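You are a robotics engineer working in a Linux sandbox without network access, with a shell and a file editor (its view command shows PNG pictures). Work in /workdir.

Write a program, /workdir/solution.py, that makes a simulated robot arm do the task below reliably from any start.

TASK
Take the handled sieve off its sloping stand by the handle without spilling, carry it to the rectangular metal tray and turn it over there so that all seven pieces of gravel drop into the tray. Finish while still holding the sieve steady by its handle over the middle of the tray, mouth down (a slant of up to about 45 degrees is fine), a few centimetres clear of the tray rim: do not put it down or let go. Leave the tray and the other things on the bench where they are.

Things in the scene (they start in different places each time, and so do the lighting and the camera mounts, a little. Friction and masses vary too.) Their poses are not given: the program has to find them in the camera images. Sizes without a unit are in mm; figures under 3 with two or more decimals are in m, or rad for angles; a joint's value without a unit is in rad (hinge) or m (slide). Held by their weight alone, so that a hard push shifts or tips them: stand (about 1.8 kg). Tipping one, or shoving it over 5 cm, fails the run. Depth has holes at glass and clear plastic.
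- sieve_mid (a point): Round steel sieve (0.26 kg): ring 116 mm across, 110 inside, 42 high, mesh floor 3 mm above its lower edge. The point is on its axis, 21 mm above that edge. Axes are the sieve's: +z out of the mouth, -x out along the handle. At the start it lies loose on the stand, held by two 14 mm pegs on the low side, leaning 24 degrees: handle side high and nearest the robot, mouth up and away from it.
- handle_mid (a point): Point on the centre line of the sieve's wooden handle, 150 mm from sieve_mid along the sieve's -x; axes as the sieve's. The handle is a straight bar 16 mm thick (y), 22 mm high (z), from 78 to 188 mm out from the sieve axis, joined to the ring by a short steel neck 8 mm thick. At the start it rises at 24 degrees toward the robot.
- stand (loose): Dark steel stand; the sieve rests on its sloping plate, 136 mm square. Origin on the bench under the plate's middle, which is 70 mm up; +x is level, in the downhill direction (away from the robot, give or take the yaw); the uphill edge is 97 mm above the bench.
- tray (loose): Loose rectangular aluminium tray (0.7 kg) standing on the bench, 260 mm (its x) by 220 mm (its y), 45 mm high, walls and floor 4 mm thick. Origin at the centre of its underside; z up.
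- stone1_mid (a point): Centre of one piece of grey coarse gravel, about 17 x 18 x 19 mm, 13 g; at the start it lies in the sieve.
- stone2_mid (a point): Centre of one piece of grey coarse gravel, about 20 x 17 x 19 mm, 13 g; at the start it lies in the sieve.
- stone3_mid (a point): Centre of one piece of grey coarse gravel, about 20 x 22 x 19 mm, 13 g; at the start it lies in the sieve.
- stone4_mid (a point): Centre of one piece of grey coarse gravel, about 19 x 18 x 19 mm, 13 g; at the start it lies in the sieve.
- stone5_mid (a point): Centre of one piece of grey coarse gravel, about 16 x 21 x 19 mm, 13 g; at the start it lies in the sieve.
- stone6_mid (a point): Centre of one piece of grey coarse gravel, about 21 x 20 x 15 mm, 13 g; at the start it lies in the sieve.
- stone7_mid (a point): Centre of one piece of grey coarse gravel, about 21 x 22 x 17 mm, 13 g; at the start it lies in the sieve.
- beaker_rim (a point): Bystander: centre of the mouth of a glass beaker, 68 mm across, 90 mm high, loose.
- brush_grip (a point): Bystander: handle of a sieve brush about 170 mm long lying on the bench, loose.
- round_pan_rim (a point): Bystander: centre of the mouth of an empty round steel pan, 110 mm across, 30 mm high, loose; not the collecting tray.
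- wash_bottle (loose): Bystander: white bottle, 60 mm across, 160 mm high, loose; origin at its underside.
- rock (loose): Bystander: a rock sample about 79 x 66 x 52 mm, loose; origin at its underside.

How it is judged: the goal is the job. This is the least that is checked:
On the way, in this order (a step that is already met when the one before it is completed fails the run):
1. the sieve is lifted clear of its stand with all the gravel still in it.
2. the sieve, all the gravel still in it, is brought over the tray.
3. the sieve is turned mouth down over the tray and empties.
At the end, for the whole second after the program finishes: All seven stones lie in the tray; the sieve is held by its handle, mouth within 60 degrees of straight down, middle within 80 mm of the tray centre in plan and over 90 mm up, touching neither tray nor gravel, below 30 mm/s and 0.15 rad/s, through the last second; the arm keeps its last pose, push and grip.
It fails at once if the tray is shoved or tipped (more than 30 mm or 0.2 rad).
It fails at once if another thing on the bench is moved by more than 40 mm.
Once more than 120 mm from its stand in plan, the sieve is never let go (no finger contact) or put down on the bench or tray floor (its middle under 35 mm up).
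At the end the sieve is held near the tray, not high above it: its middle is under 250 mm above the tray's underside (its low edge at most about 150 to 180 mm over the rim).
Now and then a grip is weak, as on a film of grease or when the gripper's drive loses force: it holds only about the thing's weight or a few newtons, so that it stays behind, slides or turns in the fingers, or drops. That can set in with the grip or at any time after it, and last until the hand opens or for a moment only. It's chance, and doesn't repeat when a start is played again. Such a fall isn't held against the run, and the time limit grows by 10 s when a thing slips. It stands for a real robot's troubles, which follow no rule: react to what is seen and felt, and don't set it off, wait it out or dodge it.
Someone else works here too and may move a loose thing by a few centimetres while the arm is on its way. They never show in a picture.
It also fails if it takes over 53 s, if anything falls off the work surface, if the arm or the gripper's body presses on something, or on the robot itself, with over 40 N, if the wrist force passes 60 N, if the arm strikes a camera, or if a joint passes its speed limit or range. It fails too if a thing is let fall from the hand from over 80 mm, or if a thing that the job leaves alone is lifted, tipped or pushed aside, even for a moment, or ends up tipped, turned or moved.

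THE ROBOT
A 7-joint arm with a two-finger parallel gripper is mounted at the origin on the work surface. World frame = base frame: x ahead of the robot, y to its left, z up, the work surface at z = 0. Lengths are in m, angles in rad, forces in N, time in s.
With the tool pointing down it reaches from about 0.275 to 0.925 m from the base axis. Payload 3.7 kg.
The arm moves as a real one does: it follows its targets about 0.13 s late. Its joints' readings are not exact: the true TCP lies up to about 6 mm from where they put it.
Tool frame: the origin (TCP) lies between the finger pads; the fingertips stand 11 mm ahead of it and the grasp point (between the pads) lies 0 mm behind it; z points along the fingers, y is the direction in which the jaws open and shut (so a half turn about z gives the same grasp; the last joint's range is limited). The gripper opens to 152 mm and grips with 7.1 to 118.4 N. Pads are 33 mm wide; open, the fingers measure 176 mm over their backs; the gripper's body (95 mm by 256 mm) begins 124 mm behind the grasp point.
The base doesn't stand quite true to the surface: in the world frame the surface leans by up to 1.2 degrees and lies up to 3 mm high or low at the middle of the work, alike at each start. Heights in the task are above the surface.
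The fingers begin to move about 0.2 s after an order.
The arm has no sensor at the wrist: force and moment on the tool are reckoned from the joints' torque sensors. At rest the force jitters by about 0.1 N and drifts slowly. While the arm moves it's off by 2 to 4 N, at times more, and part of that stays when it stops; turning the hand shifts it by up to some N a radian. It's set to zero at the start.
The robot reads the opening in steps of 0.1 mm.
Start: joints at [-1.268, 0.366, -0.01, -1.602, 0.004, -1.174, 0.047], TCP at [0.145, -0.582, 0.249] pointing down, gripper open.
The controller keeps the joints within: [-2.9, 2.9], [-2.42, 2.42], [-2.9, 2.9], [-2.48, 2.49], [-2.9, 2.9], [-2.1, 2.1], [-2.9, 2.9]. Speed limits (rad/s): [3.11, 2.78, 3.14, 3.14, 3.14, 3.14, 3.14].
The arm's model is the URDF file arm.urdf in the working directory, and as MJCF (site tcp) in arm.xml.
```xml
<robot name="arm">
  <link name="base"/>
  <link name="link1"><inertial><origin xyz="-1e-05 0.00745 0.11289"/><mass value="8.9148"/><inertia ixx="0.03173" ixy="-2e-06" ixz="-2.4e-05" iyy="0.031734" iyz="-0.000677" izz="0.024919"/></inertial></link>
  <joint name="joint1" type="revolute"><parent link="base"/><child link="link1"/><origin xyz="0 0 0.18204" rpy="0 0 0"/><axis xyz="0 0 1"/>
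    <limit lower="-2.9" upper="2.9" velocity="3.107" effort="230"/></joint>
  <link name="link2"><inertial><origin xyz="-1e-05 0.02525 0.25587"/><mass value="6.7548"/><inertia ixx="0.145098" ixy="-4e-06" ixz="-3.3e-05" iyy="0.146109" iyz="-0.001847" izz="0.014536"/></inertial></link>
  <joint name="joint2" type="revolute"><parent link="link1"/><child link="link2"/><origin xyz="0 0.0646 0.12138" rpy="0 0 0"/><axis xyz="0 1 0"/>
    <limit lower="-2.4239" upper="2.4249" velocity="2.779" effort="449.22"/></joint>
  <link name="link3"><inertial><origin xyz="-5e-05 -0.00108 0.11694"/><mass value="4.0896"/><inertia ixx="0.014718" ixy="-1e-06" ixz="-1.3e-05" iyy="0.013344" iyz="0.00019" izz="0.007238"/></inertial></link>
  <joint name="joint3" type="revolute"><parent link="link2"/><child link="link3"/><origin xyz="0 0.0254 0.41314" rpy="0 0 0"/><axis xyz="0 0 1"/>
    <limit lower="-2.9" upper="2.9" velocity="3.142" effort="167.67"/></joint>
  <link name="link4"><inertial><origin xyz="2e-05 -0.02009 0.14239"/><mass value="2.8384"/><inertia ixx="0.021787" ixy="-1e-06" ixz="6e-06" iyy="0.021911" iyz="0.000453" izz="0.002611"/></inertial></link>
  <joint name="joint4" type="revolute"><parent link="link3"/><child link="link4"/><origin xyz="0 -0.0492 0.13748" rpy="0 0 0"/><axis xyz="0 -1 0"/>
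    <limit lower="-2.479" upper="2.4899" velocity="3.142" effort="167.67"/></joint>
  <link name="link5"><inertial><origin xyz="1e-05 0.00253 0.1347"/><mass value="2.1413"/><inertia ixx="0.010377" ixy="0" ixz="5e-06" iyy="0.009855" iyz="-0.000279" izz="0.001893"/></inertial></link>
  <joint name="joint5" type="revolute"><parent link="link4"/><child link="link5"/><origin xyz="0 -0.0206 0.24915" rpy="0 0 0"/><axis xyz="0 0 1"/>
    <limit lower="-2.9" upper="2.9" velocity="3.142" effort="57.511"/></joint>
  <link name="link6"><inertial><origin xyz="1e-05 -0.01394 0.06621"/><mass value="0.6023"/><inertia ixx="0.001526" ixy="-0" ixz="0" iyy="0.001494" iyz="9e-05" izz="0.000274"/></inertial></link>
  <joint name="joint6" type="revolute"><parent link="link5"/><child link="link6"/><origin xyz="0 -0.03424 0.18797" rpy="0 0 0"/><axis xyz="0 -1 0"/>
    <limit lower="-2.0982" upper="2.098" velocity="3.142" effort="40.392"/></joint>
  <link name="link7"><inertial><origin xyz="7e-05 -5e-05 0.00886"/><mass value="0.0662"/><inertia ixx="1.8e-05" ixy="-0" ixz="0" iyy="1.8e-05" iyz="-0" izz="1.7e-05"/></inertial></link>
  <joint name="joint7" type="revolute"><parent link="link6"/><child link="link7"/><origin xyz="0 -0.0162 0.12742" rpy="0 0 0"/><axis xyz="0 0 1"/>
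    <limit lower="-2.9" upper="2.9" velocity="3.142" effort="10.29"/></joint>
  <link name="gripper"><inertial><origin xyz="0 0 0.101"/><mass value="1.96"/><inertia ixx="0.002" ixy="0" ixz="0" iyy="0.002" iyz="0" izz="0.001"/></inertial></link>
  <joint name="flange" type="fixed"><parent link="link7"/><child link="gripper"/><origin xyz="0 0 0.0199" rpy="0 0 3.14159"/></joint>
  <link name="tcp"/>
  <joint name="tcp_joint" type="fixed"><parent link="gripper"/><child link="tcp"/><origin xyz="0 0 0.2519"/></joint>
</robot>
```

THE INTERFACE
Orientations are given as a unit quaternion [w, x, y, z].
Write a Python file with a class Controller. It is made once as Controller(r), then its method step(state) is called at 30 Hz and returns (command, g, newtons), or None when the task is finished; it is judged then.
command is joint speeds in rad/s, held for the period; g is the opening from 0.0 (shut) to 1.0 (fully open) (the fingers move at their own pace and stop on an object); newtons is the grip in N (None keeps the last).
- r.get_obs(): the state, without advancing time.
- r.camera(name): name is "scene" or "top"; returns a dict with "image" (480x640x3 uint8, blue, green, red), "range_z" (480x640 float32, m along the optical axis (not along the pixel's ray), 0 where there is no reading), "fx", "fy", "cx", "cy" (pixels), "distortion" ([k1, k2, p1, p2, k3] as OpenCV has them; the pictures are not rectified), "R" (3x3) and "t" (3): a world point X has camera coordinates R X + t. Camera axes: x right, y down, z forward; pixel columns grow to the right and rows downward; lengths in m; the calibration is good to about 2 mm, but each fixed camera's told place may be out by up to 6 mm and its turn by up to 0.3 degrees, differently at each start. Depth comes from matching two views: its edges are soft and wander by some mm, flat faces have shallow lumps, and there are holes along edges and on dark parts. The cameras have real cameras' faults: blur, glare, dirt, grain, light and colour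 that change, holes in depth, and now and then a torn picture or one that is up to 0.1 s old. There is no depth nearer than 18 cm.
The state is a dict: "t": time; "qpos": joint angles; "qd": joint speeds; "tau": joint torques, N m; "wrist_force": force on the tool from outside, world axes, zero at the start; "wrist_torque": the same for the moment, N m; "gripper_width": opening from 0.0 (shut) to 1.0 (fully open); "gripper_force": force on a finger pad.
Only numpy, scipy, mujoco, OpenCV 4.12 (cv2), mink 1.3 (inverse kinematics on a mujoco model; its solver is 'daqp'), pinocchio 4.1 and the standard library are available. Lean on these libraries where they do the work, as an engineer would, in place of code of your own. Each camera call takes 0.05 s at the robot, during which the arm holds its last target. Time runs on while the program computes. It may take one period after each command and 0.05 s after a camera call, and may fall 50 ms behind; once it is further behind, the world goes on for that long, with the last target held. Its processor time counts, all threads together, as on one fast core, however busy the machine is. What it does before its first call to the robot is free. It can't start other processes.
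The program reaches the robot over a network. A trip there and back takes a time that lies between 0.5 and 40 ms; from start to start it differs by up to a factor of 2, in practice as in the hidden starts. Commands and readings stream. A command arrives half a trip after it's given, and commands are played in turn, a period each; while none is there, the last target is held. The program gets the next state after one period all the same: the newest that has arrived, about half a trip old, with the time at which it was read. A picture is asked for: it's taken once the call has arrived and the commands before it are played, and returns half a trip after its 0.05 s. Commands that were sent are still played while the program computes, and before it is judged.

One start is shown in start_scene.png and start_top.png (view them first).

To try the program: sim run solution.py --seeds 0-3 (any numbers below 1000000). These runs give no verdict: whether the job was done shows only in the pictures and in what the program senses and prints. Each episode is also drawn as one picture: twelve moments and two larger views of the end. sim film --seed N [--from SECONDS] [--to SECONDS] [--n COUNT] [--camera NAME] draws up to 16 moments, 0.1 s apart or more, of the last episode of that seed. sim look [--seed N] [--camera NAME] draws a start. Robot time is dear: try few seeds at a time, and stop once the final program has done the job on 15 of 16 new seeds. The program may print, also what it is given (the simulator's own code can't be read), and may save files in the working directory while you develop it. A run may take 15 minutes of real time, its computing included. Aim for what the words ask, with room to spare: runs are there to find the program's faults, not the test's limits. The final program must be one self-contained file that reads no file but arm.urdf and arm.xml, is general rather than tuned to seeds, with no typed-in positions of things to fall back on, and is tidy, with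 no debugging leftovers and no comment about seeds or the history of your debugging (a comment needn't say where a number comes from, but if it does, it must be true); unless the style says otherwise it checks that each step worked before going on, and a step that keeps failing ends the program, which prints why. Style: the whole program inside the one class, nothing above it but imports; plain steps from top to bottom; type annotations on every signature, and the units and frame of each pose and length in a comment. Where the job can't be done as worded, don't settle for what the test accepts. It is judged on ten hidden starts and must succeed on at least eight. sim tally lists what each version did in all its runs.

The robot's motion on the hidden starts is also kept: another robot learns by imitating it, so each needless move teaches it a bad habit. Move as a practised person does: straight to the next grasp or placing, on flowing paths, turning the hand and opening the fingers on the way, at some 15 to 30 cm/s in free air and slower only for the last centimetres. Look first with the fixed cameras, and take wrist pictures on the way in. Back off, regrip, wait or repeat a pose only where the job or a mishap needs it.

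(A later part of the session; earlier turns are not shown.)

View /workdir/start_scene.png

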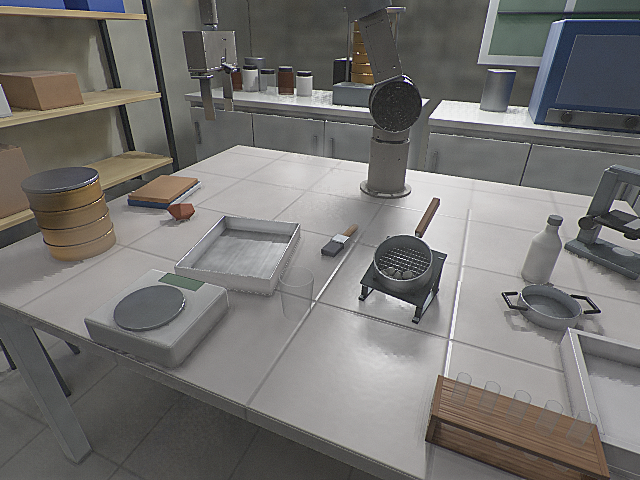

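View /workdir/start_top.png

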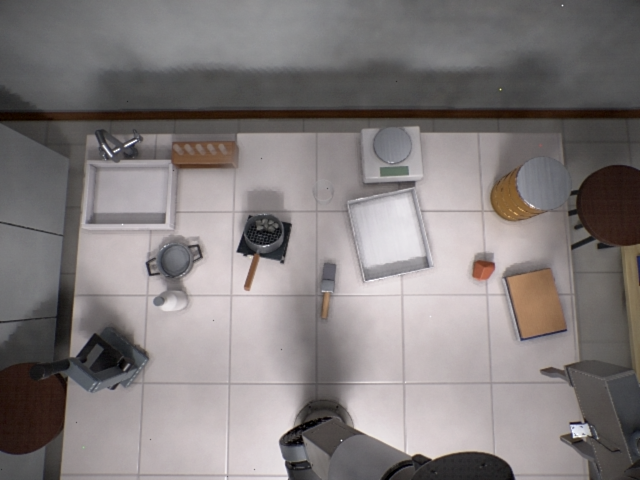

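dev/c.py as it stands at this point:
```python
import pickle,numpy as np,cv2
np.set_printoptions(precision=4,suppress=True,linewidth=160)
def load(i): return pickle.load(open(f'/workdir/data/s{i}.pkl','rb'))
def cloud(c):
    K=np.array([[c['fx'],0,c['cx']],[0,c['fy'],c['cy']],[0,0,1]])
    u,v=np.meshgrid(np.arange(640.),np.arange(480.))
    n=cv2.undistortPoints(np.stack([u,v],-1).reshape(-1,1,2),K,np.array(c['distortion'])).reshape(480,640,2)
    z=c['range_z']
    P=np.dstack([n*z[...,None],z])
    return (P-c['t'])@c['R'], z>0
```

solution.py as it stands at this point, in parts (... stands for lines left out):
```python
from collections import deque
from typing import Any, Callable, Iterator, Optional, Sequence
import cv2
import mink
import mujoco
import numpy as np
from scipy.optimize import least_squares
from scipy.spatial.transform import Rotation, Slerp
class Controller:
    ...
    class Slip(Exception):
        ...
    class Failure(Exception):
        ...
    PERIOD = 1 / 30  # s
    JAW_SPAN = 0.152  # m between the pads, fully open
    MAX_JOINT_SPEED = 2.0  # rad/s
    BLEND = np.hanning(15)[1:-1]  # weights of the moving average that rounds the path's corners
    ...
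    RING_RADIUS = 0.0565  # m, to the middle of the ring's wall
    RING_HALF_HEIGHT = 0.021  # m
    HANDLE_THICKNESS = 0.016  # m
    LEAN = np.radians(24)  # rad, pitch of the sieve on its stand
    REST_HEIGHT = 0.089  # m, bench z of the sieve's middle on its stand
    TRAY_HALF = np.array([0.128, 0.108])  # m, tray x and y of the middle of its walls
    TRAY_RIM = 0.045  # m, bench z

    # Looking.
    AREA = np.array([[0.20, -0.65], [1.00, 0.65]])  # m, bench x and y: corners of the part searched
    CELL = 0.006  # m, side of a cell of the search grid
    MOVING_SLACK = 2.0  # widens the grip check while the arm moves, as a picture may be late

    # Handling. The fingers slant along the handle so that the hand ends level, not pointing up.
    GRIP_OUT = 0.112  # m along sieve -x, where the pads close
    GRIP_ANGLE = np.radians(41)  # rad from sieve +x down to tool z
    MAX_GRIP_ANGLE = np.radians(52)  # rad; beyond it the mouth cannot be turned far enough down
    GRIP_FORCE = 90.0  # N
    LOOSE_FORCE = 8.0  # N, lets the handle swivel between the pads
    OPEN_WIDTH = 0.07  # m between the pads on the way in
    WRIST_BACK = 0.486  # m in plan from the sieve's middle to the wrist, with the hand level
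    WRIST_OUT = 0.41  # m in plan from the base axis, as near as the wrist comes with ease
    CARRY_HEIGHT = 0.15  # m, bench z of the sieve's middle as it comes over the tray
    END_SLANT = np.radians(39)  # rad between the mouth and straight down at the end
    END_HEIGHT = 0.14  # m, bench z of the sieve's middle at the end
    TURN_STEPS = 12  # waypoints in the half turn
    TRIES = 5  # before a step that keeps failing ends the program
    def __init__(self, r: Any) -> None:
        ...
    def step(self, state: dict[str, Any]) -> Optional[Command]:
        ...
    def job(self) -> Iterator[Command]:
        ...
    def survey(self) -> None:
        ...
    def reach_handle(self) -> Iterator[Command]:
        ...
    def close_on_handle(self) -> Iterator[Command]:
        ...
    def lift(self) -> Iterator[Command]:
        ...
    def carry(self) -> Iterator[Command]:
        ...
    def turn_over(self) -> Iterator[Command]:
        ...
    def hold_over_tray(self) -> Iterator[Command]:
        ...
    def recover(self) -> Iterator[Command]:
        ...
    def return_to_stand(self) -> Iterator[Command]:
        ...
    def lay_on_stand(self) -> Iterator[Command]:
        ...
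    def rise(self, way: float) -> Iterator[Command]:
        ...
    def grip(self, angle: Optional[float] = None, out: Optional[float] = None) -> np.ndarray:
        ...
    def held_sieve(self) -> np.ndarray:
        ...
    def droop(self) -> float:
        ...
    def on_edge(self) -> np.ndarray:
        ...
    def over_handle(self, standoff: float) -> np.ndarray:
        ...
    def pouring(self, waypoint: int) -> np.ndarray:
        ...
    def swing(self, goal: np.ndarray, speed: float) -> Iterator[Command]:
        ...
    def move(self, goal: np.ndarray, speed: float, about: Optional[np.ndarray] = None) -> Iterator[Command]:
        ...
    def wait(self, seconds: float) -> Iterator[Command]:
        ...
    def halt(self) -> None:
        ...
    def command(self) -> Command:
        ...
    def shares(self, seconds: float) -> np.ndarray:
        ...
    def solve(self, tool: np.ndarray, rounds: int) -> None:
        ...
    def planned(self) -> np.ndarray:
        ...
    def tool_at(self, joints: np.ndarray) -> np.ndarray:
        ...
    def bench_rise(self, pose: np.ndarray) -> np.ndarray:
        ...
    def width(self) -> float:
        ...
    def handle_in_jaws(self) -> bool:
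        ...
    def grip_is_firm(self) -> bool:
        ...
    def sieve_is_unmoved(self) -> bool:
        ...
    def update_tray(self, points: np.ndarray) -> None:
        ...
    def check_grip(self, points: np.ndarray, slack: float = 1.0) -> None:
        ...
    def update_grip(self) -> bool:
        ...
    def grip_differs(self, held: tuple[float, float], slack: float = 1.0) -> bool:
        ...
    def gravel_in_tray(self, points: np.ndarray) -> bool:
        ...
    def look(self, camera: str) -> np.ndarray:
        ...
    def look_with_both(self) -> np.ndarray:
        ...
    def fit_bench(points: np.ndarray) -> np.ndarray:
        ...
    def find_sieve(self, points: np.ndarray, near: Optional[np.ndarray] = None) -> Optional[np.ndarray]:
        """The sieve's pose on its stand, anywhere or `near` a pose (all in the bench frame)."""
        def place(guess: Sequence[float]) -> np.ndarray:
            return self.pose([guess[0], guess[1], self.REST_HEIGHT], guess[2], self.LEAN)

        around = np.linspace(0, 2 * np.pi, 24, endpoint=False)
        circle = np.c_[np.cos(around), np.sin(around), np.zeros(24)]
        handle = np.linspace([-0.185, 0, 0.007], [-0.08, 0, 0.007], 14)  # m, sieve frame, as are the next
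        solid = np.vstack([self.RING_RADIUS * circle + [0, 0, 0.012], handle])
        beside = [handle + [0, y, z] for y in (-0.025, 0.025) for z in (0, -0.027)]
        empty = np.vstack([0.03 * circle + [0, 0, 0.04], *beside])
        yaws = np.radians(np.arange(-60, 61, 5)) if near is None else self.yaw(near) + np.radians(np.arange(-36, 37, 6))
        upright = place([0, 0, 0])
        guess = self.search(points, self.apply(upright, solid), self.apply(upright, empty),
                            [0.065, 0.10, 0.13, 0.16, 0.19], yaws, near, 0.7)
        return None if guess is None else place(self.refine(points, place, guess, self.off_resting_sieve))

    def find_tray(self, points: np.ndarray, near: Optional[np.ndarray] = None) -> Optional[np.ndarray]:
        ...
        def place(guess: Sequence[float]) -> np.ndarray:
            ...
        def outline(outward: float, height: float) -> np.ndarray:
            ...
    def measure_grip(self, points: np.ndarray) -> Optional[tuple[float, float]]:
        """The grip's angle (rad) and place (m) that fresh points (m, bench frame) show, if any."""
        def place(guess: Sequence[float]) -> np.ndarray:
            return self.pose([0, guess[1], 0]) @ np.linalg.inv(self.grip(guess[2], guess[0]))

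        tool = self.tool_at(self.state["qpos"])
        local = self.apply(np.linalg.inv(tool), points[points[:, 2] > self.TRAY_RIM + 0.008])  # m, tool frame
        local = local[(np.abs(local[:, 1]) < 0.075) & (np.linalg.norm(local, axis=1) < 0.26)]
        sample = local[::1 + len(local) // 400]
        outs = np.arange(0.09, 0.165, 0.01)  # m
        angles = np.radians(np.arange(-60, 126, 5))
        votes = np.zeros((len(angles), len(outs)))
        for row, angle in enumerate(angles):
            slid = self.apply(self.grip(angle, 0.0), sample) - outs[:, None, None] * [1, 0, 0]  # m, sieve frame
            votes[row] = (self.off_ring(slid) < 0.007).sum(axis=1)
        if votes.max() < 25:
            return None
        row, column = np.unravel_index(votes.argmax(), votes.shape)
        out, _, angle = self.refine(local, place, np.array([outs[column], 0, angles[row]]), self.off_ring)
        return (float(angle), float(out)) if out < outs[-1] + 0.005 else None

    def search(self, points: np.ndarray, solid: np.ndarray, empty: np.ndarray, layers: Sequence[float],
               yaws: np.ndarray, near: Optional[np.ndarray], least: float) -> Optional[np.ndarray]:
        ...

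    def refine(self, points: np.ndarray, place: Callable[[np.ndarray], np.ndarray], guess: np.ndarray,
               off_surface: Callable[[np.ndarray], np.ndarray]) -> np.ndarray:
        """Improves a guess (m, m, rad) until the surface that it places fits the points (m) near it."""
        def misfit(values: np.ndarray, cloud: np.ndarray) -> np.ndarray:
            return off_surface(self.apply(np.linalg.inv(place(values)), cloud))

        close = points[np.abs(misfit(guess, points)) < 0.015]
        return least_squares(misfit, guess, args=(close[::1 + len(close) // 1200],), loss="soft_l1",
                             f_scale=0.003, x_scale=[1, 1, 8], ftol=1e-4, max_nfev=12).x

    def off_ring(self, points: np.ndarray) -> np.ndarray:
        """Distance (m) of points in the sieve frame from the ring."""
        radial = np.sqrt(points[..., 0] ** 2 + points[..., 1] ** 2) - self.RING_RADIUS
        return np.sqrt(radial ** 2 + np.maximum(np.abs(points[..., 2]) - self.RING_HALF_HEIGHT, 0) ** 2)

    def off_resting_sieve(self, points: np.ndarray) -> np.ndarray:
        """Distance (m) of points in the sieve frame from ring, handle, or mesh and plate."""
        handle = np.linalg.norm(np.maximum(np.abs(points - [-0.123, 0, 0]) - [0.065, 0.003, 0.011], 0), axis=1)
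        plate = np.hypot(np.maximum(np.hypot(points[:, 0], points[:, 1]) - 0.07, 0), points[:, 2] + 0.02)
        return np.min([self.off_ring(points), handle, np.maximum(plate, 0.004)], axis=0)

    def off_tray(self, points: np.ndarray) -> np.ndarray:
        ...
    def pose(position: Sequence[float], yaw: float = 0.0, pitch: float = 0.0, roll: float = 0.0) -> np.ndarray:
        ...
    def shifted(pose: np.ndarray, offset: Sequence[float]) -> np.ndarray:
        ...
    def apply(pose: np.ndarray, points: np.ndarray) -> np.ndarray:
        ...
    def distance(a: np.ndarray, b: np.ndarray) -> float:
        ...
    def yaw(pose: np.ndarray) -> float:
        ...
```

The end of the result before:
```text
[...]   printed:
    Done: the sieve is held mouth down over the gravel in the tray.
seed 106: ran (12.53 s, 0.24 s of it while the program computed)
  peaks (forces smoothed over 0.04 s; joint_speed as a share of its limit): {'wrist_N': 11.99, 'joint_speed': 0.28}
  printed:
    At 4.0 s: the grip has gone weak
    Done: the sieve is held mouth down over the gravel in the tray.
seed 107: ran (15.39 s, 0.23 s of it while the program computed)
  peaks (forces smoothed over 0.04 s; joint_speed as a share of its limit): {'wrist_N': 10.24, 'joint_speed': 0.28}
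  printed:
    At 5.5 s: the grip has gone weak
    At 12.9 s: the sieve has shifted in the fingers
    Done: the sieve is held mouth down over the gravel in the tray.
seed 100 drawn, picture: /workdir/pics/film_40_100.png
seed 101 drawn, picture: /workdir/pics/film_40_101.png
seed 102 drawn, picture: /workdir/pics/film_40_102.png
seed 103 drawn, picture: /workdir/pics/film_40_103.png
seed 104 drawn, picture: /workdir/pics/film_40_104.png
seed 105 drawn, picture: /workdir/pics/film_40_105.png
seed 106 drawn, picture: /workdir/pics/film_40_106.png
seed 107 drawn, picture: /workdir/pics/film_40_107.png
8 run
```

```bash
cd /workdir; cat > dev/ends.py <<'E'
import sys,cv2,numpy as np
rows=[]
for f in sys.argv[2:]:
    im=cv2.imread(f);top=im[675:,:600];sc=im[675:,600:]
    # side from where the arm's dark elbow is
    left=top[230:400,40:200].mean()>top[230:400,300:460].mean()
    a=top[150:280,165:295] if left else top[150:280,300:430]
    b=sc[200:380,290:470] if left else sc[150:330,130:310]
    r=np.hstack([cv2.resize(x,(500,500),interpolation=cv2.INTER_CUBIC) for x in (a,b)]);cv2.putText(r,f[-7:-4],(5,25),0,.9,(0,0,255),2);rows.append(r)
cv2.imwrite(sys.argv[1],np.vstack([np.hstack(rows[i:i+2]) for i in range(0,len(rows),2)]))
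E
python3 dev/ends.py pics/e1.png pics/film_40_10*.png
```

View /workdir/pics/e1.png

View /workdir/pics/film_40_107.png

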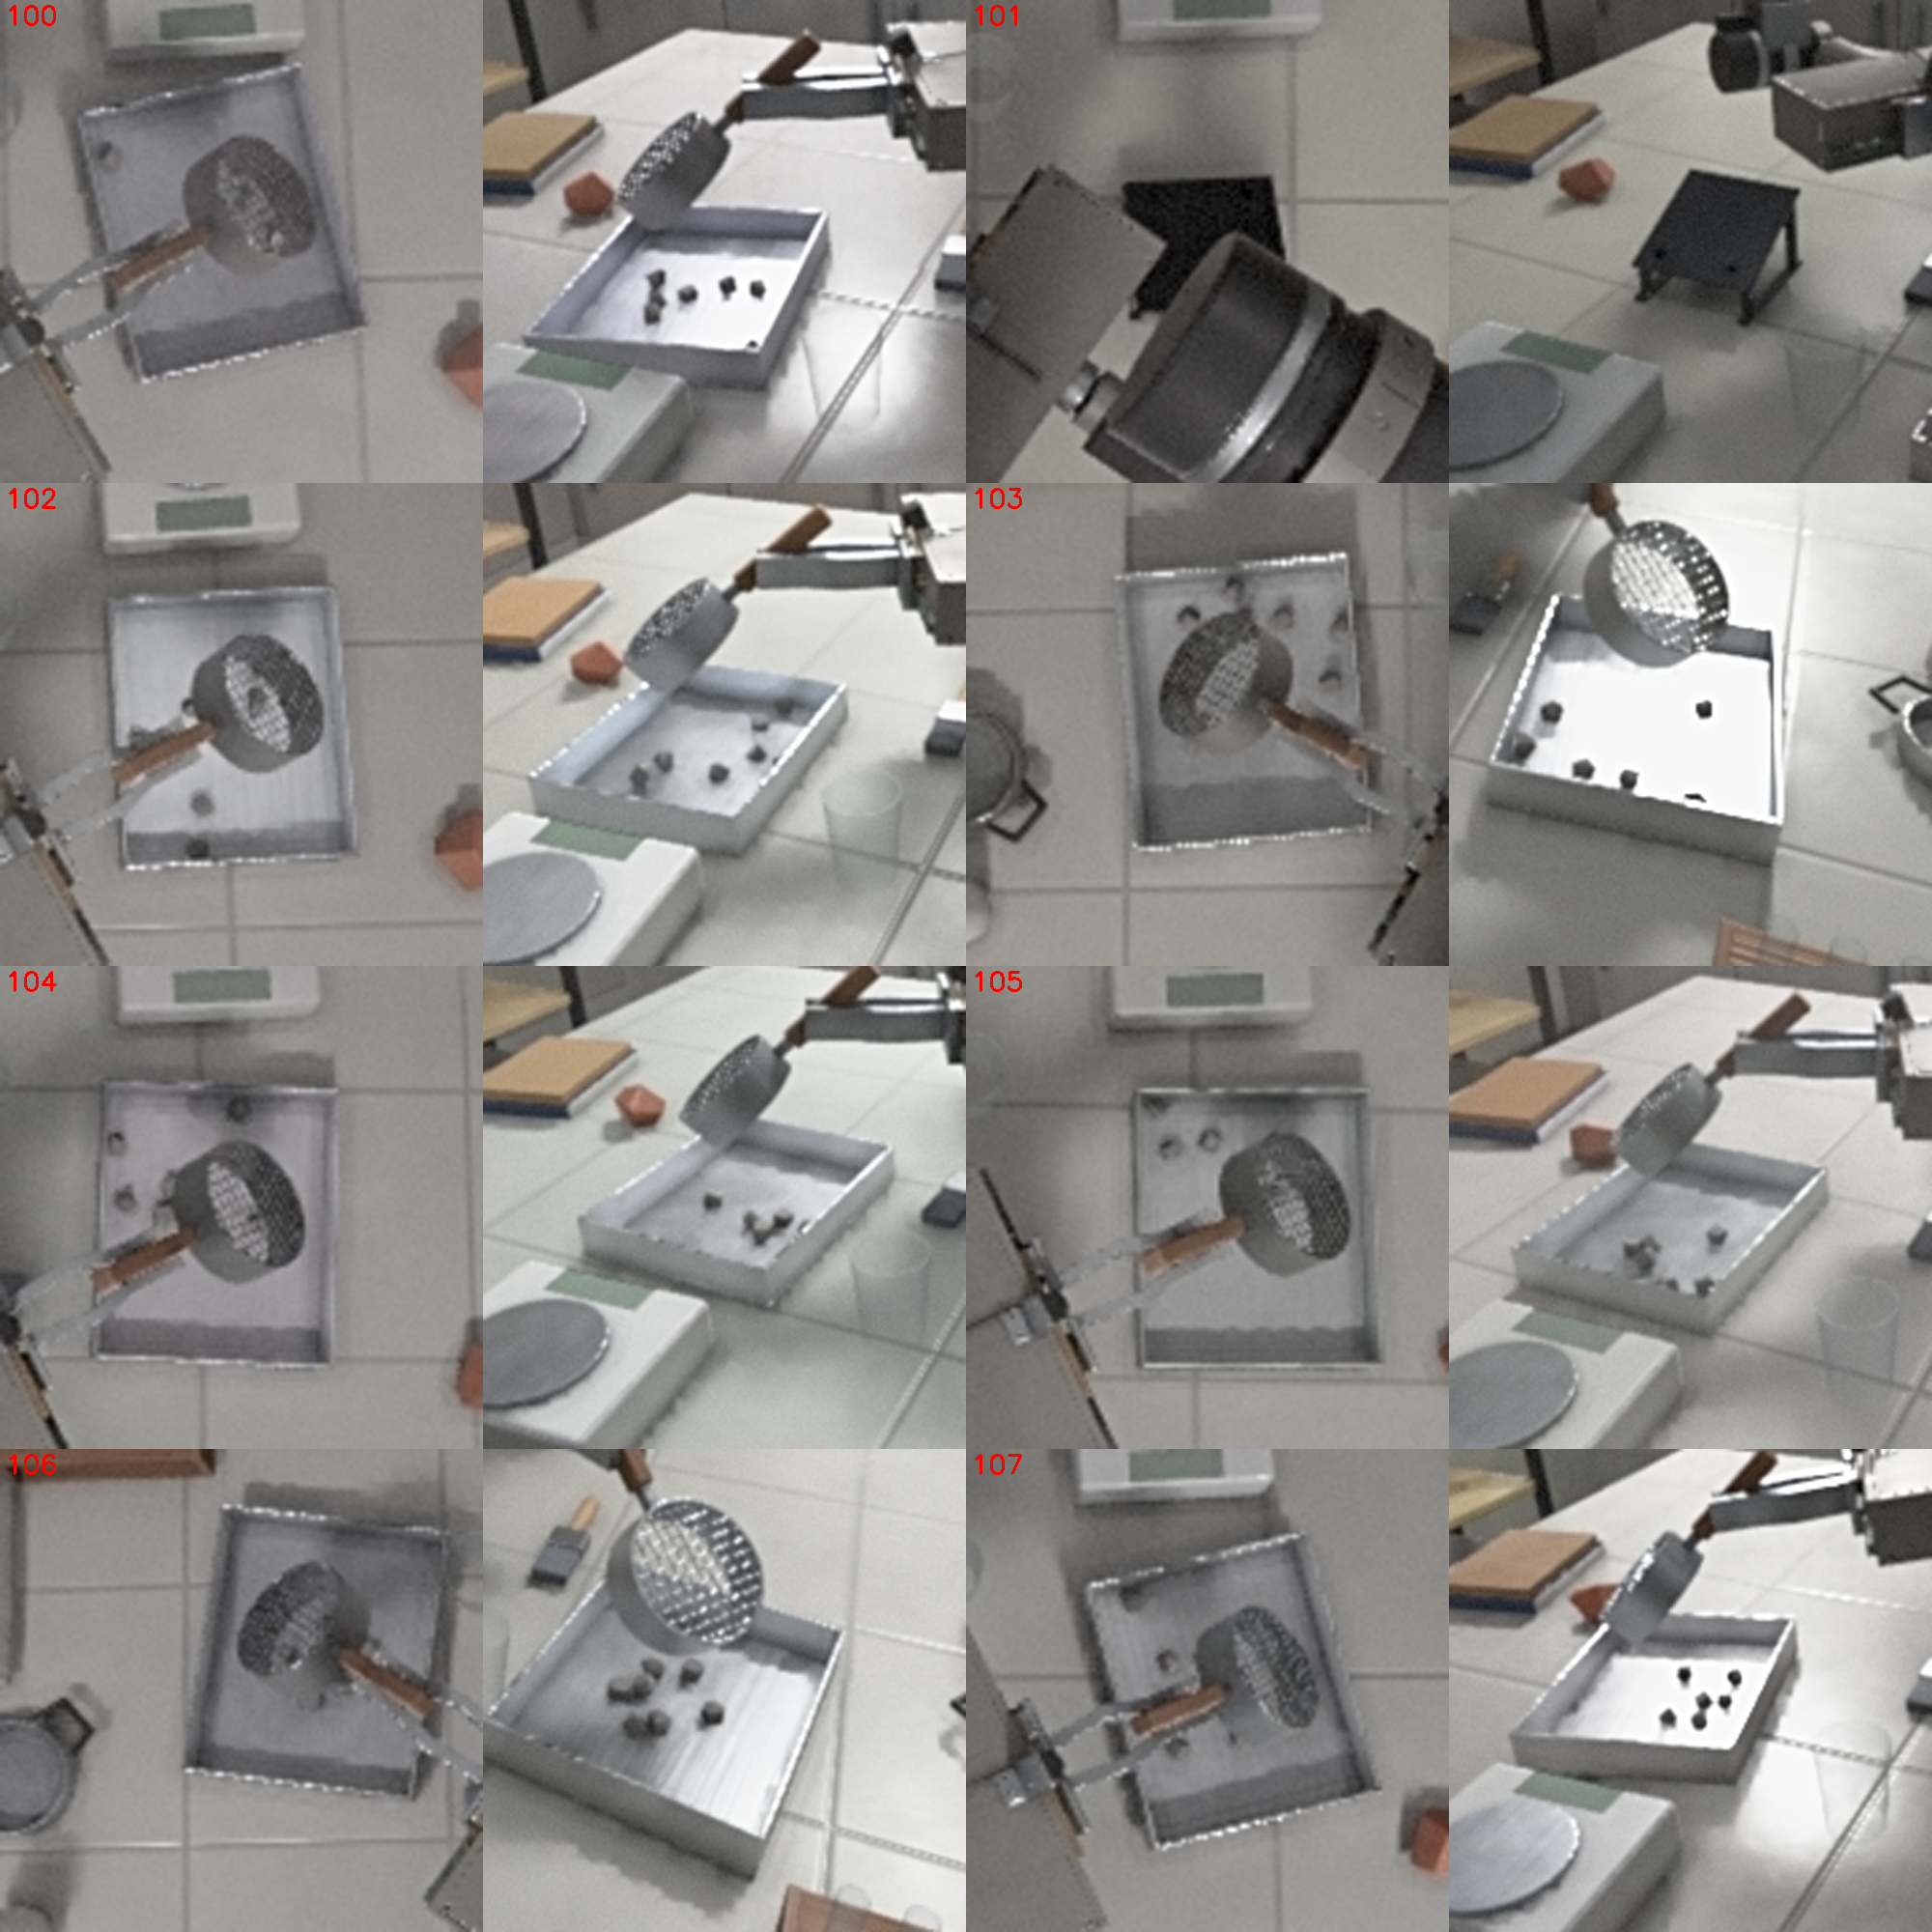

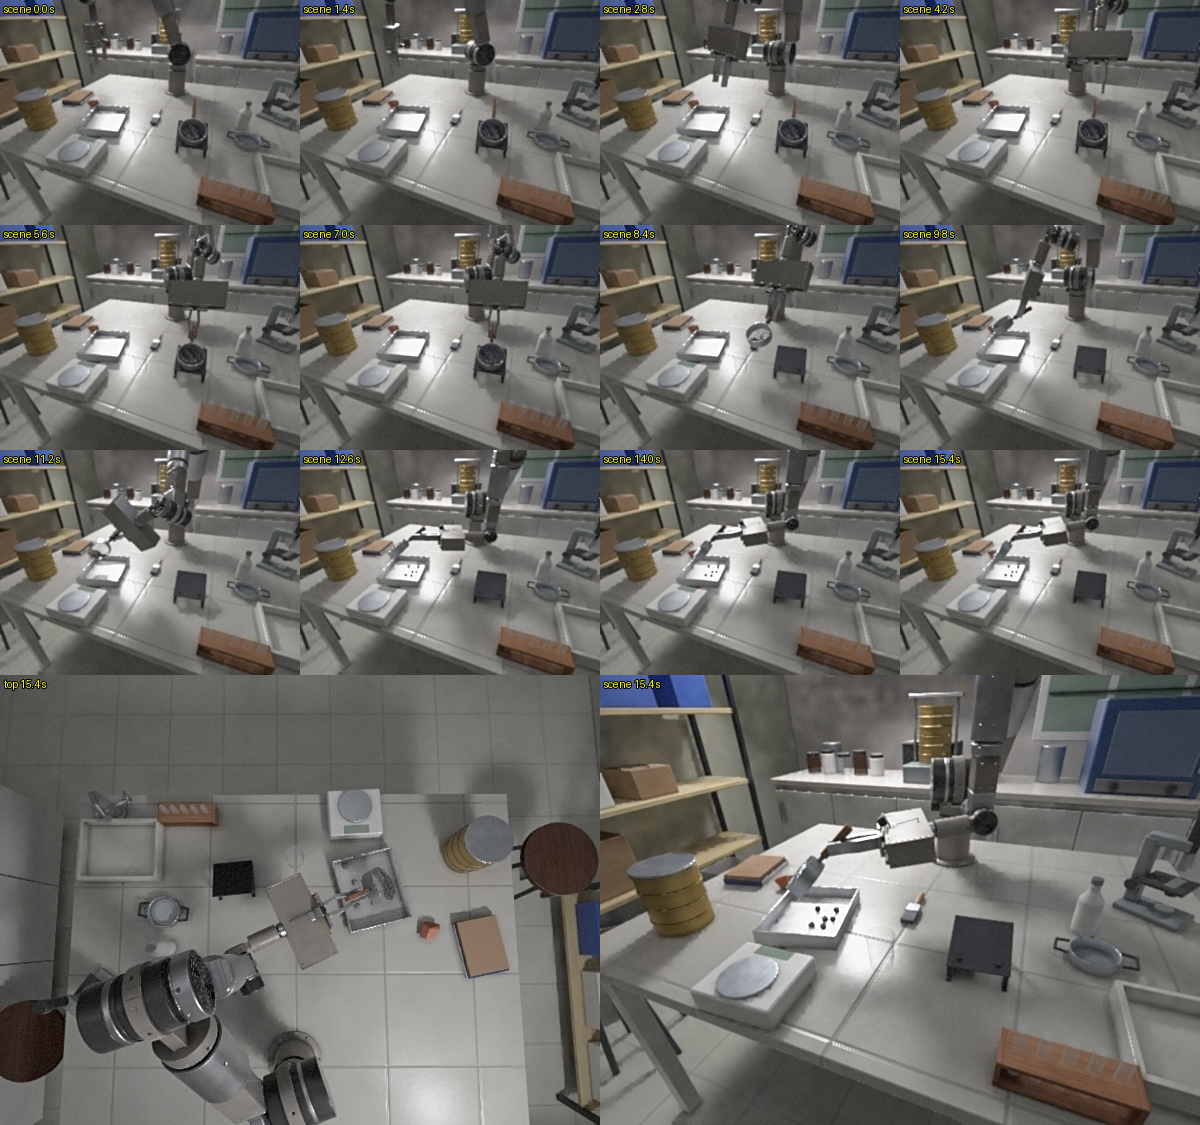

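```bash
cd /workdir; cp solution.py dev/v2sol.py; python3 - <<'E'
s=open('solution.py').read()
def rep(a,b):
    global s
    assert s.count(a)==1,(s.count(a),a)
    s=s.replace(a,b)
rep('''            return self.pose([0, guess[1], 0]) @ np.linalg.inv(self.grip(guess[2], guess[0]))
''','''            """The sieve in the tool frame; free to shift, so that errors of place don't tilt it."""
            return np.linalg.inv(self.shifted(self.grip(guess[3], guess[0]), [0, guess[1], guess[2]]))
''')
rep("out, _, angle = self.refine(local, place, np.array([outs[column], 0, angles[row]]), self.off_ring)","out, _, _, angle = self.refine(local, place, np.array([outs[column], 0, 0, angles[row]]), self.off_sieve)")
rep('''        close = points[np.abs(misfit(guess, points)) < 0.015]
        return least_squares(misfit, guess, args=(close[::1 + len(close) // 1200],), loss="soft_l1",
                             f_scale=0.003, x_scale=[1, 1, 8], ftol=1e-4, max_nfev=12).x
''','''        close = points[np.abs(misfit(guess, points)) < 0.015]
        return least_squares(misfit, guess, args=(close[::1 + len(close) // 1200],), loss="soft_l1",
                             f_scale=0.003, x_scale="jac", ftol=1e-4, max_nfev=12).x
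''')
rep("Improves a guess (m, m, rad)","Improves a guess (m and rad)")
rep("off_resting_sieve(self","off_sieve(self");rep("self.off_resting_sieve","self.off_sieve")
open('solution.py','w').write(s)
E
cat > dev/cmp.py <<'E'
import sys,time,glob; sys.path[:0]=['dev','.']
from c import *
import solution,v2sol
class R:
    def camera(s,n): return s.c[n]
    def get_obs(s): return s.o
for fn in sorted(glob.glob('data/run_*.pkl')):
    d=pickle.load(open(fn,'rb')); r=R(); r.o=d['rows'][0]; c=solution.Controller(r); o=v2sol.Controller(r)
    r.c={n:s for n,i,tag,s in d['shots'][:2]}; c.survey();o.survey();out='%.1f %.1f'%(c.distance(c.rest,o.rest)*1e3,c.distance(c.tray,o.tray)*1e3)
    G={}
    for n,i,tag,s in d['shots'][2:]: G.setdefault((i,tag),{})[n]=s
    for (i,tag),sh in G.items():
        r.c=sh;c.state=o.state=d['rows'][i]
        if c.state['gripper_width']>.2: continue
        if tag in('lifted','over'): sh={'scene':sh['scene']}
        p=np.vstack([c.look(n) for n in sh]);a,b=o.measure_grip(p),c.measure_grip(p)
        f=lambda h:'--' if h is None else '%.0f/%.0f'%(np.degrees(h[0]),h[1]*1e3)
        out+=' |%s %s>%s'%(tag[:4],f(a),f(b))
    print(fn[9:13],out)
E
OPENBLAS_NUM_THREADS=1 python3 dev/cmp.py
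```

```text
2378 0.0 0.0 |lift 40/110>41/110 |over 41/122>43/122 |end 38/109>43/109
2378 0.0 0.0 |lift 41/107>39/107 |over 43/123>46/123 |end 44/113>44/115
2579 0.1 0.0 |lift 40/109>40/109 |over 41/121>41/120 |end 43/110>44/111
2590 0.1 0.0 |lift 40/108>42/108 |over 40/119>41/119 |end 40/104>44/104
2592 0.4 0.0 |lift 38/110>40/110 |over 43/127>43/127 |end 37/113>42/113
2598 0.0 0.0 |lift 40/106>41/107 |over 42/120>43/120 |end 38/109>42/109
2653 0.0 0.0 |lift 41/109>41/109 |over 42/124>43/124 |end 43/111>45/112
2658 0.0 0.0 |lift 42/109>45/110 |over 41/122>40/122 |end 43/113>43/113
2668 0.0 0.0 |lift 41/108>40/108 |over 41/123>39/123 |end 40/110>45/111
2684 0.0 0.0 |lift 23/122>33/120 |over -->-- |end -->--
3121 0.0 0.0 |reco 37/110>45/111 |lift 38/112>42/113 |turn 39/111>44/112 |hold 44/111>44/113
3190 0.2 0.1 |lift 38/112>43/112 |reco 25/110>26/110 |turn 26/110>29/110 |hold 26/109>31/110
3268 0.0 0.0 |lift 37/111>45/111 |turn 39/111>43/111 |reco 46/113>46/113 |hold 45/113>46/116
3362 0.1 0.0 |lift 38/110>43/111 |turn 40/111>44/112 |reco 35/110>40/110 |lift 38/109>40/109 |reco 32/111>37/111 |turn 32/112>35/113 |hold 30/108>36/109
3493 0.4 0.7 |reco 37/109>45/109 |lift 35/112>39/112 |turn 38/114>40/114 |hold 41/117>44/118
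3586 0.3 0.2 |lift 34/112>37/113 |reco 38/113>44/113 |lift 38/113>44/113 |reco 4/118>5/118 |retu -45/126>-42/126 |lift 34/110>37/111 |turn 40/118>39/118 |hold 37/116>43/117
3686 0.0 0.0 |lift 31/111>34/111 |turn 41/116>43/116 |reco 70/117>69/117 |retu 95/124>97/125
3770 0.0 0.0 |reco 20/111>28/111 |lift 39/113>41/113 |turn 39/112>43/112 |hold 43/112>44/113
3899 0.1 0.0 |lift 39/111>44/111 |reco -9/117>-8/117 |retu -->--
3980 0.0 0.0 |lift 38/114>43/115 |turn 39/113>40/114 |reco 35/111>41/111 |retu -->-25/162
4079 0.1 0.0 |lift 34/111>37/111 |turn 38/108>42/108 |hold 40/109>43/110
4174 0.4 0.0 |lift 34/110>36/110 |turn 39/116>42/116 |reco 69/116>68/116 |retu 95/124>96/124 |lift 34/111>36/112 |turn 39/115>40/116 |hold 37/115>41/115
4255 0.0 0.1 |reco 21/112>29/112 |lift 38/110>43/111 |turn 41/109>44/109 |hold 42/111>43/111
4340 0.0 0.0 |lift 38/111>41/111 |reco 22/113>24/113 |retu 0/113>1/113 |lift 38/111>40/111 |turn 40/114>42/114 |hold 43/113>45/113
```

```bash
cd /workdir; python3 - <<'E'
s=open('solution.py').read()
def rep(a,b):
    global s
    assert s.count(a)==1,(s.count(a),a)
    s=s.replace(a,b)
rep('''"""The sieve in the tool frame; free to shift, so that errors of place don't tilt it."""''','''"""The sieve's pose in the tool frame for the TCP's -x, y and z on it (m) and an angle (rad)."""''')
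rep('''        out, _, _, angle = self.refine(local, place, np.array([outs[column], 0, 0, angles[row]]), self.off_sieve)
        return (float(angle), float(out)) if out < outs[-1] + 0.005 else None
''','''        out, _, above, by_tilt = self.refine(local, place, np.array([outs[column], 0, 0, angles[row]]), self.off_sieve)
        by_place = by_tilt - above / out  # rad; the ring's tilt and its place each give the angle roughly
        return (float(by_tilt + by_place) / 2, float(out)) if out < outs[-1] + 0.005 else None
''')
rep("MOVING_SLACK = 2.0","MOVING_SLACK = 1.5")
open('solution.py','w').write(s)
E
OPENBLAS_NUM_THREADS=1 python3 dev/cmp.py | sed -E 's/[-0-9]+\/[0-9]+>//g'; md5sum solution.py; sim run solution.py --seeds 200-207 | cut -c1-200 | grep -v drawn
```

```text
2378 0.0 0.0 |lift 41/110 |over 44/122 |end 41/109
2378 0.0 0.0 |lift 40/107 |over 46/123 |end 46/115
2579 0.1 0.0 |lift 40/109 |over 42/120 |end 44/111
2590 0.1 0.0 |lift 41/108 |over 40/119 |end 42/104
2592 0.4 0.0 |lift 39/110 |over 43/127 |end 40/113
2598 0.0 0.0 |lift 41/107 |over 43/120 |end 40/109
2653 0.0 0.0 |lift 41/109 |over 44/124 |end 45/112
2658 0.0 0.0 |lift 44/110 |over 42/122 |end 44/113
2668 0.0 0.0 |lift 40/108 |over 40/123 |end 43/111
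2684 0.0 0.0 |lift 28/120 |over -->-- |end -->--
3121 0.0 0.0 |reco 43/111 |lift 40/113 |turn 43/112 |hold 46/113
3190 0.2 0.1 |lift 42/112 |reco 26/110 |turn 28/110 |hold 29/110
3268 0.0 0.0 |lift 42/111 |turn 43/111 |reco 47/113 |hold 47/116
3362 0.1 0.0 |lift 41/111 |turn 44/112 |reco 38/110 |lift 38/109 |reco 35/111 |turn 35/113 |hold 34/109
3493 0.4 0.7 |reco 44/109 |lift 37/112 |turn 39/114 |hold 43/118
3586 0.3 0.2 |lift 35/113 |reco 42/113 |lift 43/113 |reco 4/118 |retu -44/126 |lift 34/111 |turn 39/118 |hold 41/117
3686 0.0 0.0 |lift 31/111 |turn 43/116 |reco 69/117 |retu 97/125
3770 0.0 0.0 |reco 24/111 |lift 40/113 |turn 43/112 |hold 44/113
3899 0.1 0.0 |lift 43/111 |reco -8/117 |retu -->--
3980 0.0 0.0 |lift 41/115 |turn 40/114 |reco 39/111 |retu -->-17/162
4079 0.1 0.0 |lift 34/111 |turn 41/108 |hold 42/110
4174 0.4 0.0 |lift 33/110 |turn 41/116 |reco 68/116 |retu 97/124 |lift 34/112 |turn 39/116 |hold 40/115
4255 0.0 0.1 |reco 25/112 |lift 41/111 |turn 43/109 |hold 44/111
4340 0.0 0.0 |lift 40/111 |reco 23/113 |retu 2/113 |lift 39/111 |turn 42/114 |hold 45/113
442a3b6846f32009f22113f238c7e188  solution.py
seed 200: ran (13.07 s, 0.31 s of it while the program computed)
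  peaks (forces smoothed over 0.04 s; joint_speed as a share of its limit): {'wrist_N': 7.64, 'joint_speed': 0.28}
  printed:
    Done: the sieve is held mouth down over the gravel in the tray.
seed 201: ran (12.9 s, 0.28 s of it while the program computed)
  peaks (forces smoothed over 0.04 s; joint_speed as a share of its limit): {'wrist_N': 9.29, 'joint_speed': 0.28}
  printed:
    Done: the sieve is held mouth down over the gravel in the tray.
seed 202: ran (12.92 s, 0.42 s of it while the program computed)
  peaks (forces smoothed over 0.04 s; joint_speed as a share of its limit): {'wrist_N': 16.58, 'joint_speed': 0.28}
  printed:
    Done: the sieve is held mouth down over the gravel in the tray.
seed 203: ran (12.84 s, 0.42 s of it while the program computed)
  peaks (forces smoothed over 0.04 s; joint_speed as a share of its limit): {'wrist_N': 7.44, 'joint_speed': 0.28}
  printed:
    Done: the sieve is held mouth down over the gravel in the tray.
seed 204: ran (13.11 s, 0.12 s of it while the program computed)
  peaks (forces smoothed over 0.04 s; joint_speed as a share of its limit): {'wrist_N': 7.38, 'joint_speed': 0.28}
  printed:
    Done: the sieve is held mouth down over the gravel in the tray.
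seed 205: ran (12.83 s, 0.21 s of it while the program computed)
  peaks (forces smoothed over 0.04 s; joint_speed as a share of its limit): {'wrist_N': 8.33, 'joint_speed': 0.28}
  printed:
    Done: the sieve is held mouth down over the gravel in the tray.
seed 206: ran (12.85 s, 0.16 s of it while the program computed)
  peaks (forces smoothed over 0.04 s; joint_speed as a share of its limit): {'wrist_N': 8.47, 'joint_speed': 0.28}
  printed:
    Done: the sieve is held mouth down over the gravel in the tray.
seed 207: ran (12.76 s, 0.23 s of it while the program computed)
  peaks (forces smoothed over 0.04 s; joint_speed as a share of its limit): {'wrist_N': 12.83, 'joint_speed': 0.28}
  printed:
    Done: the sieve is held mouth down over the gravel in the tray.
8 run
```

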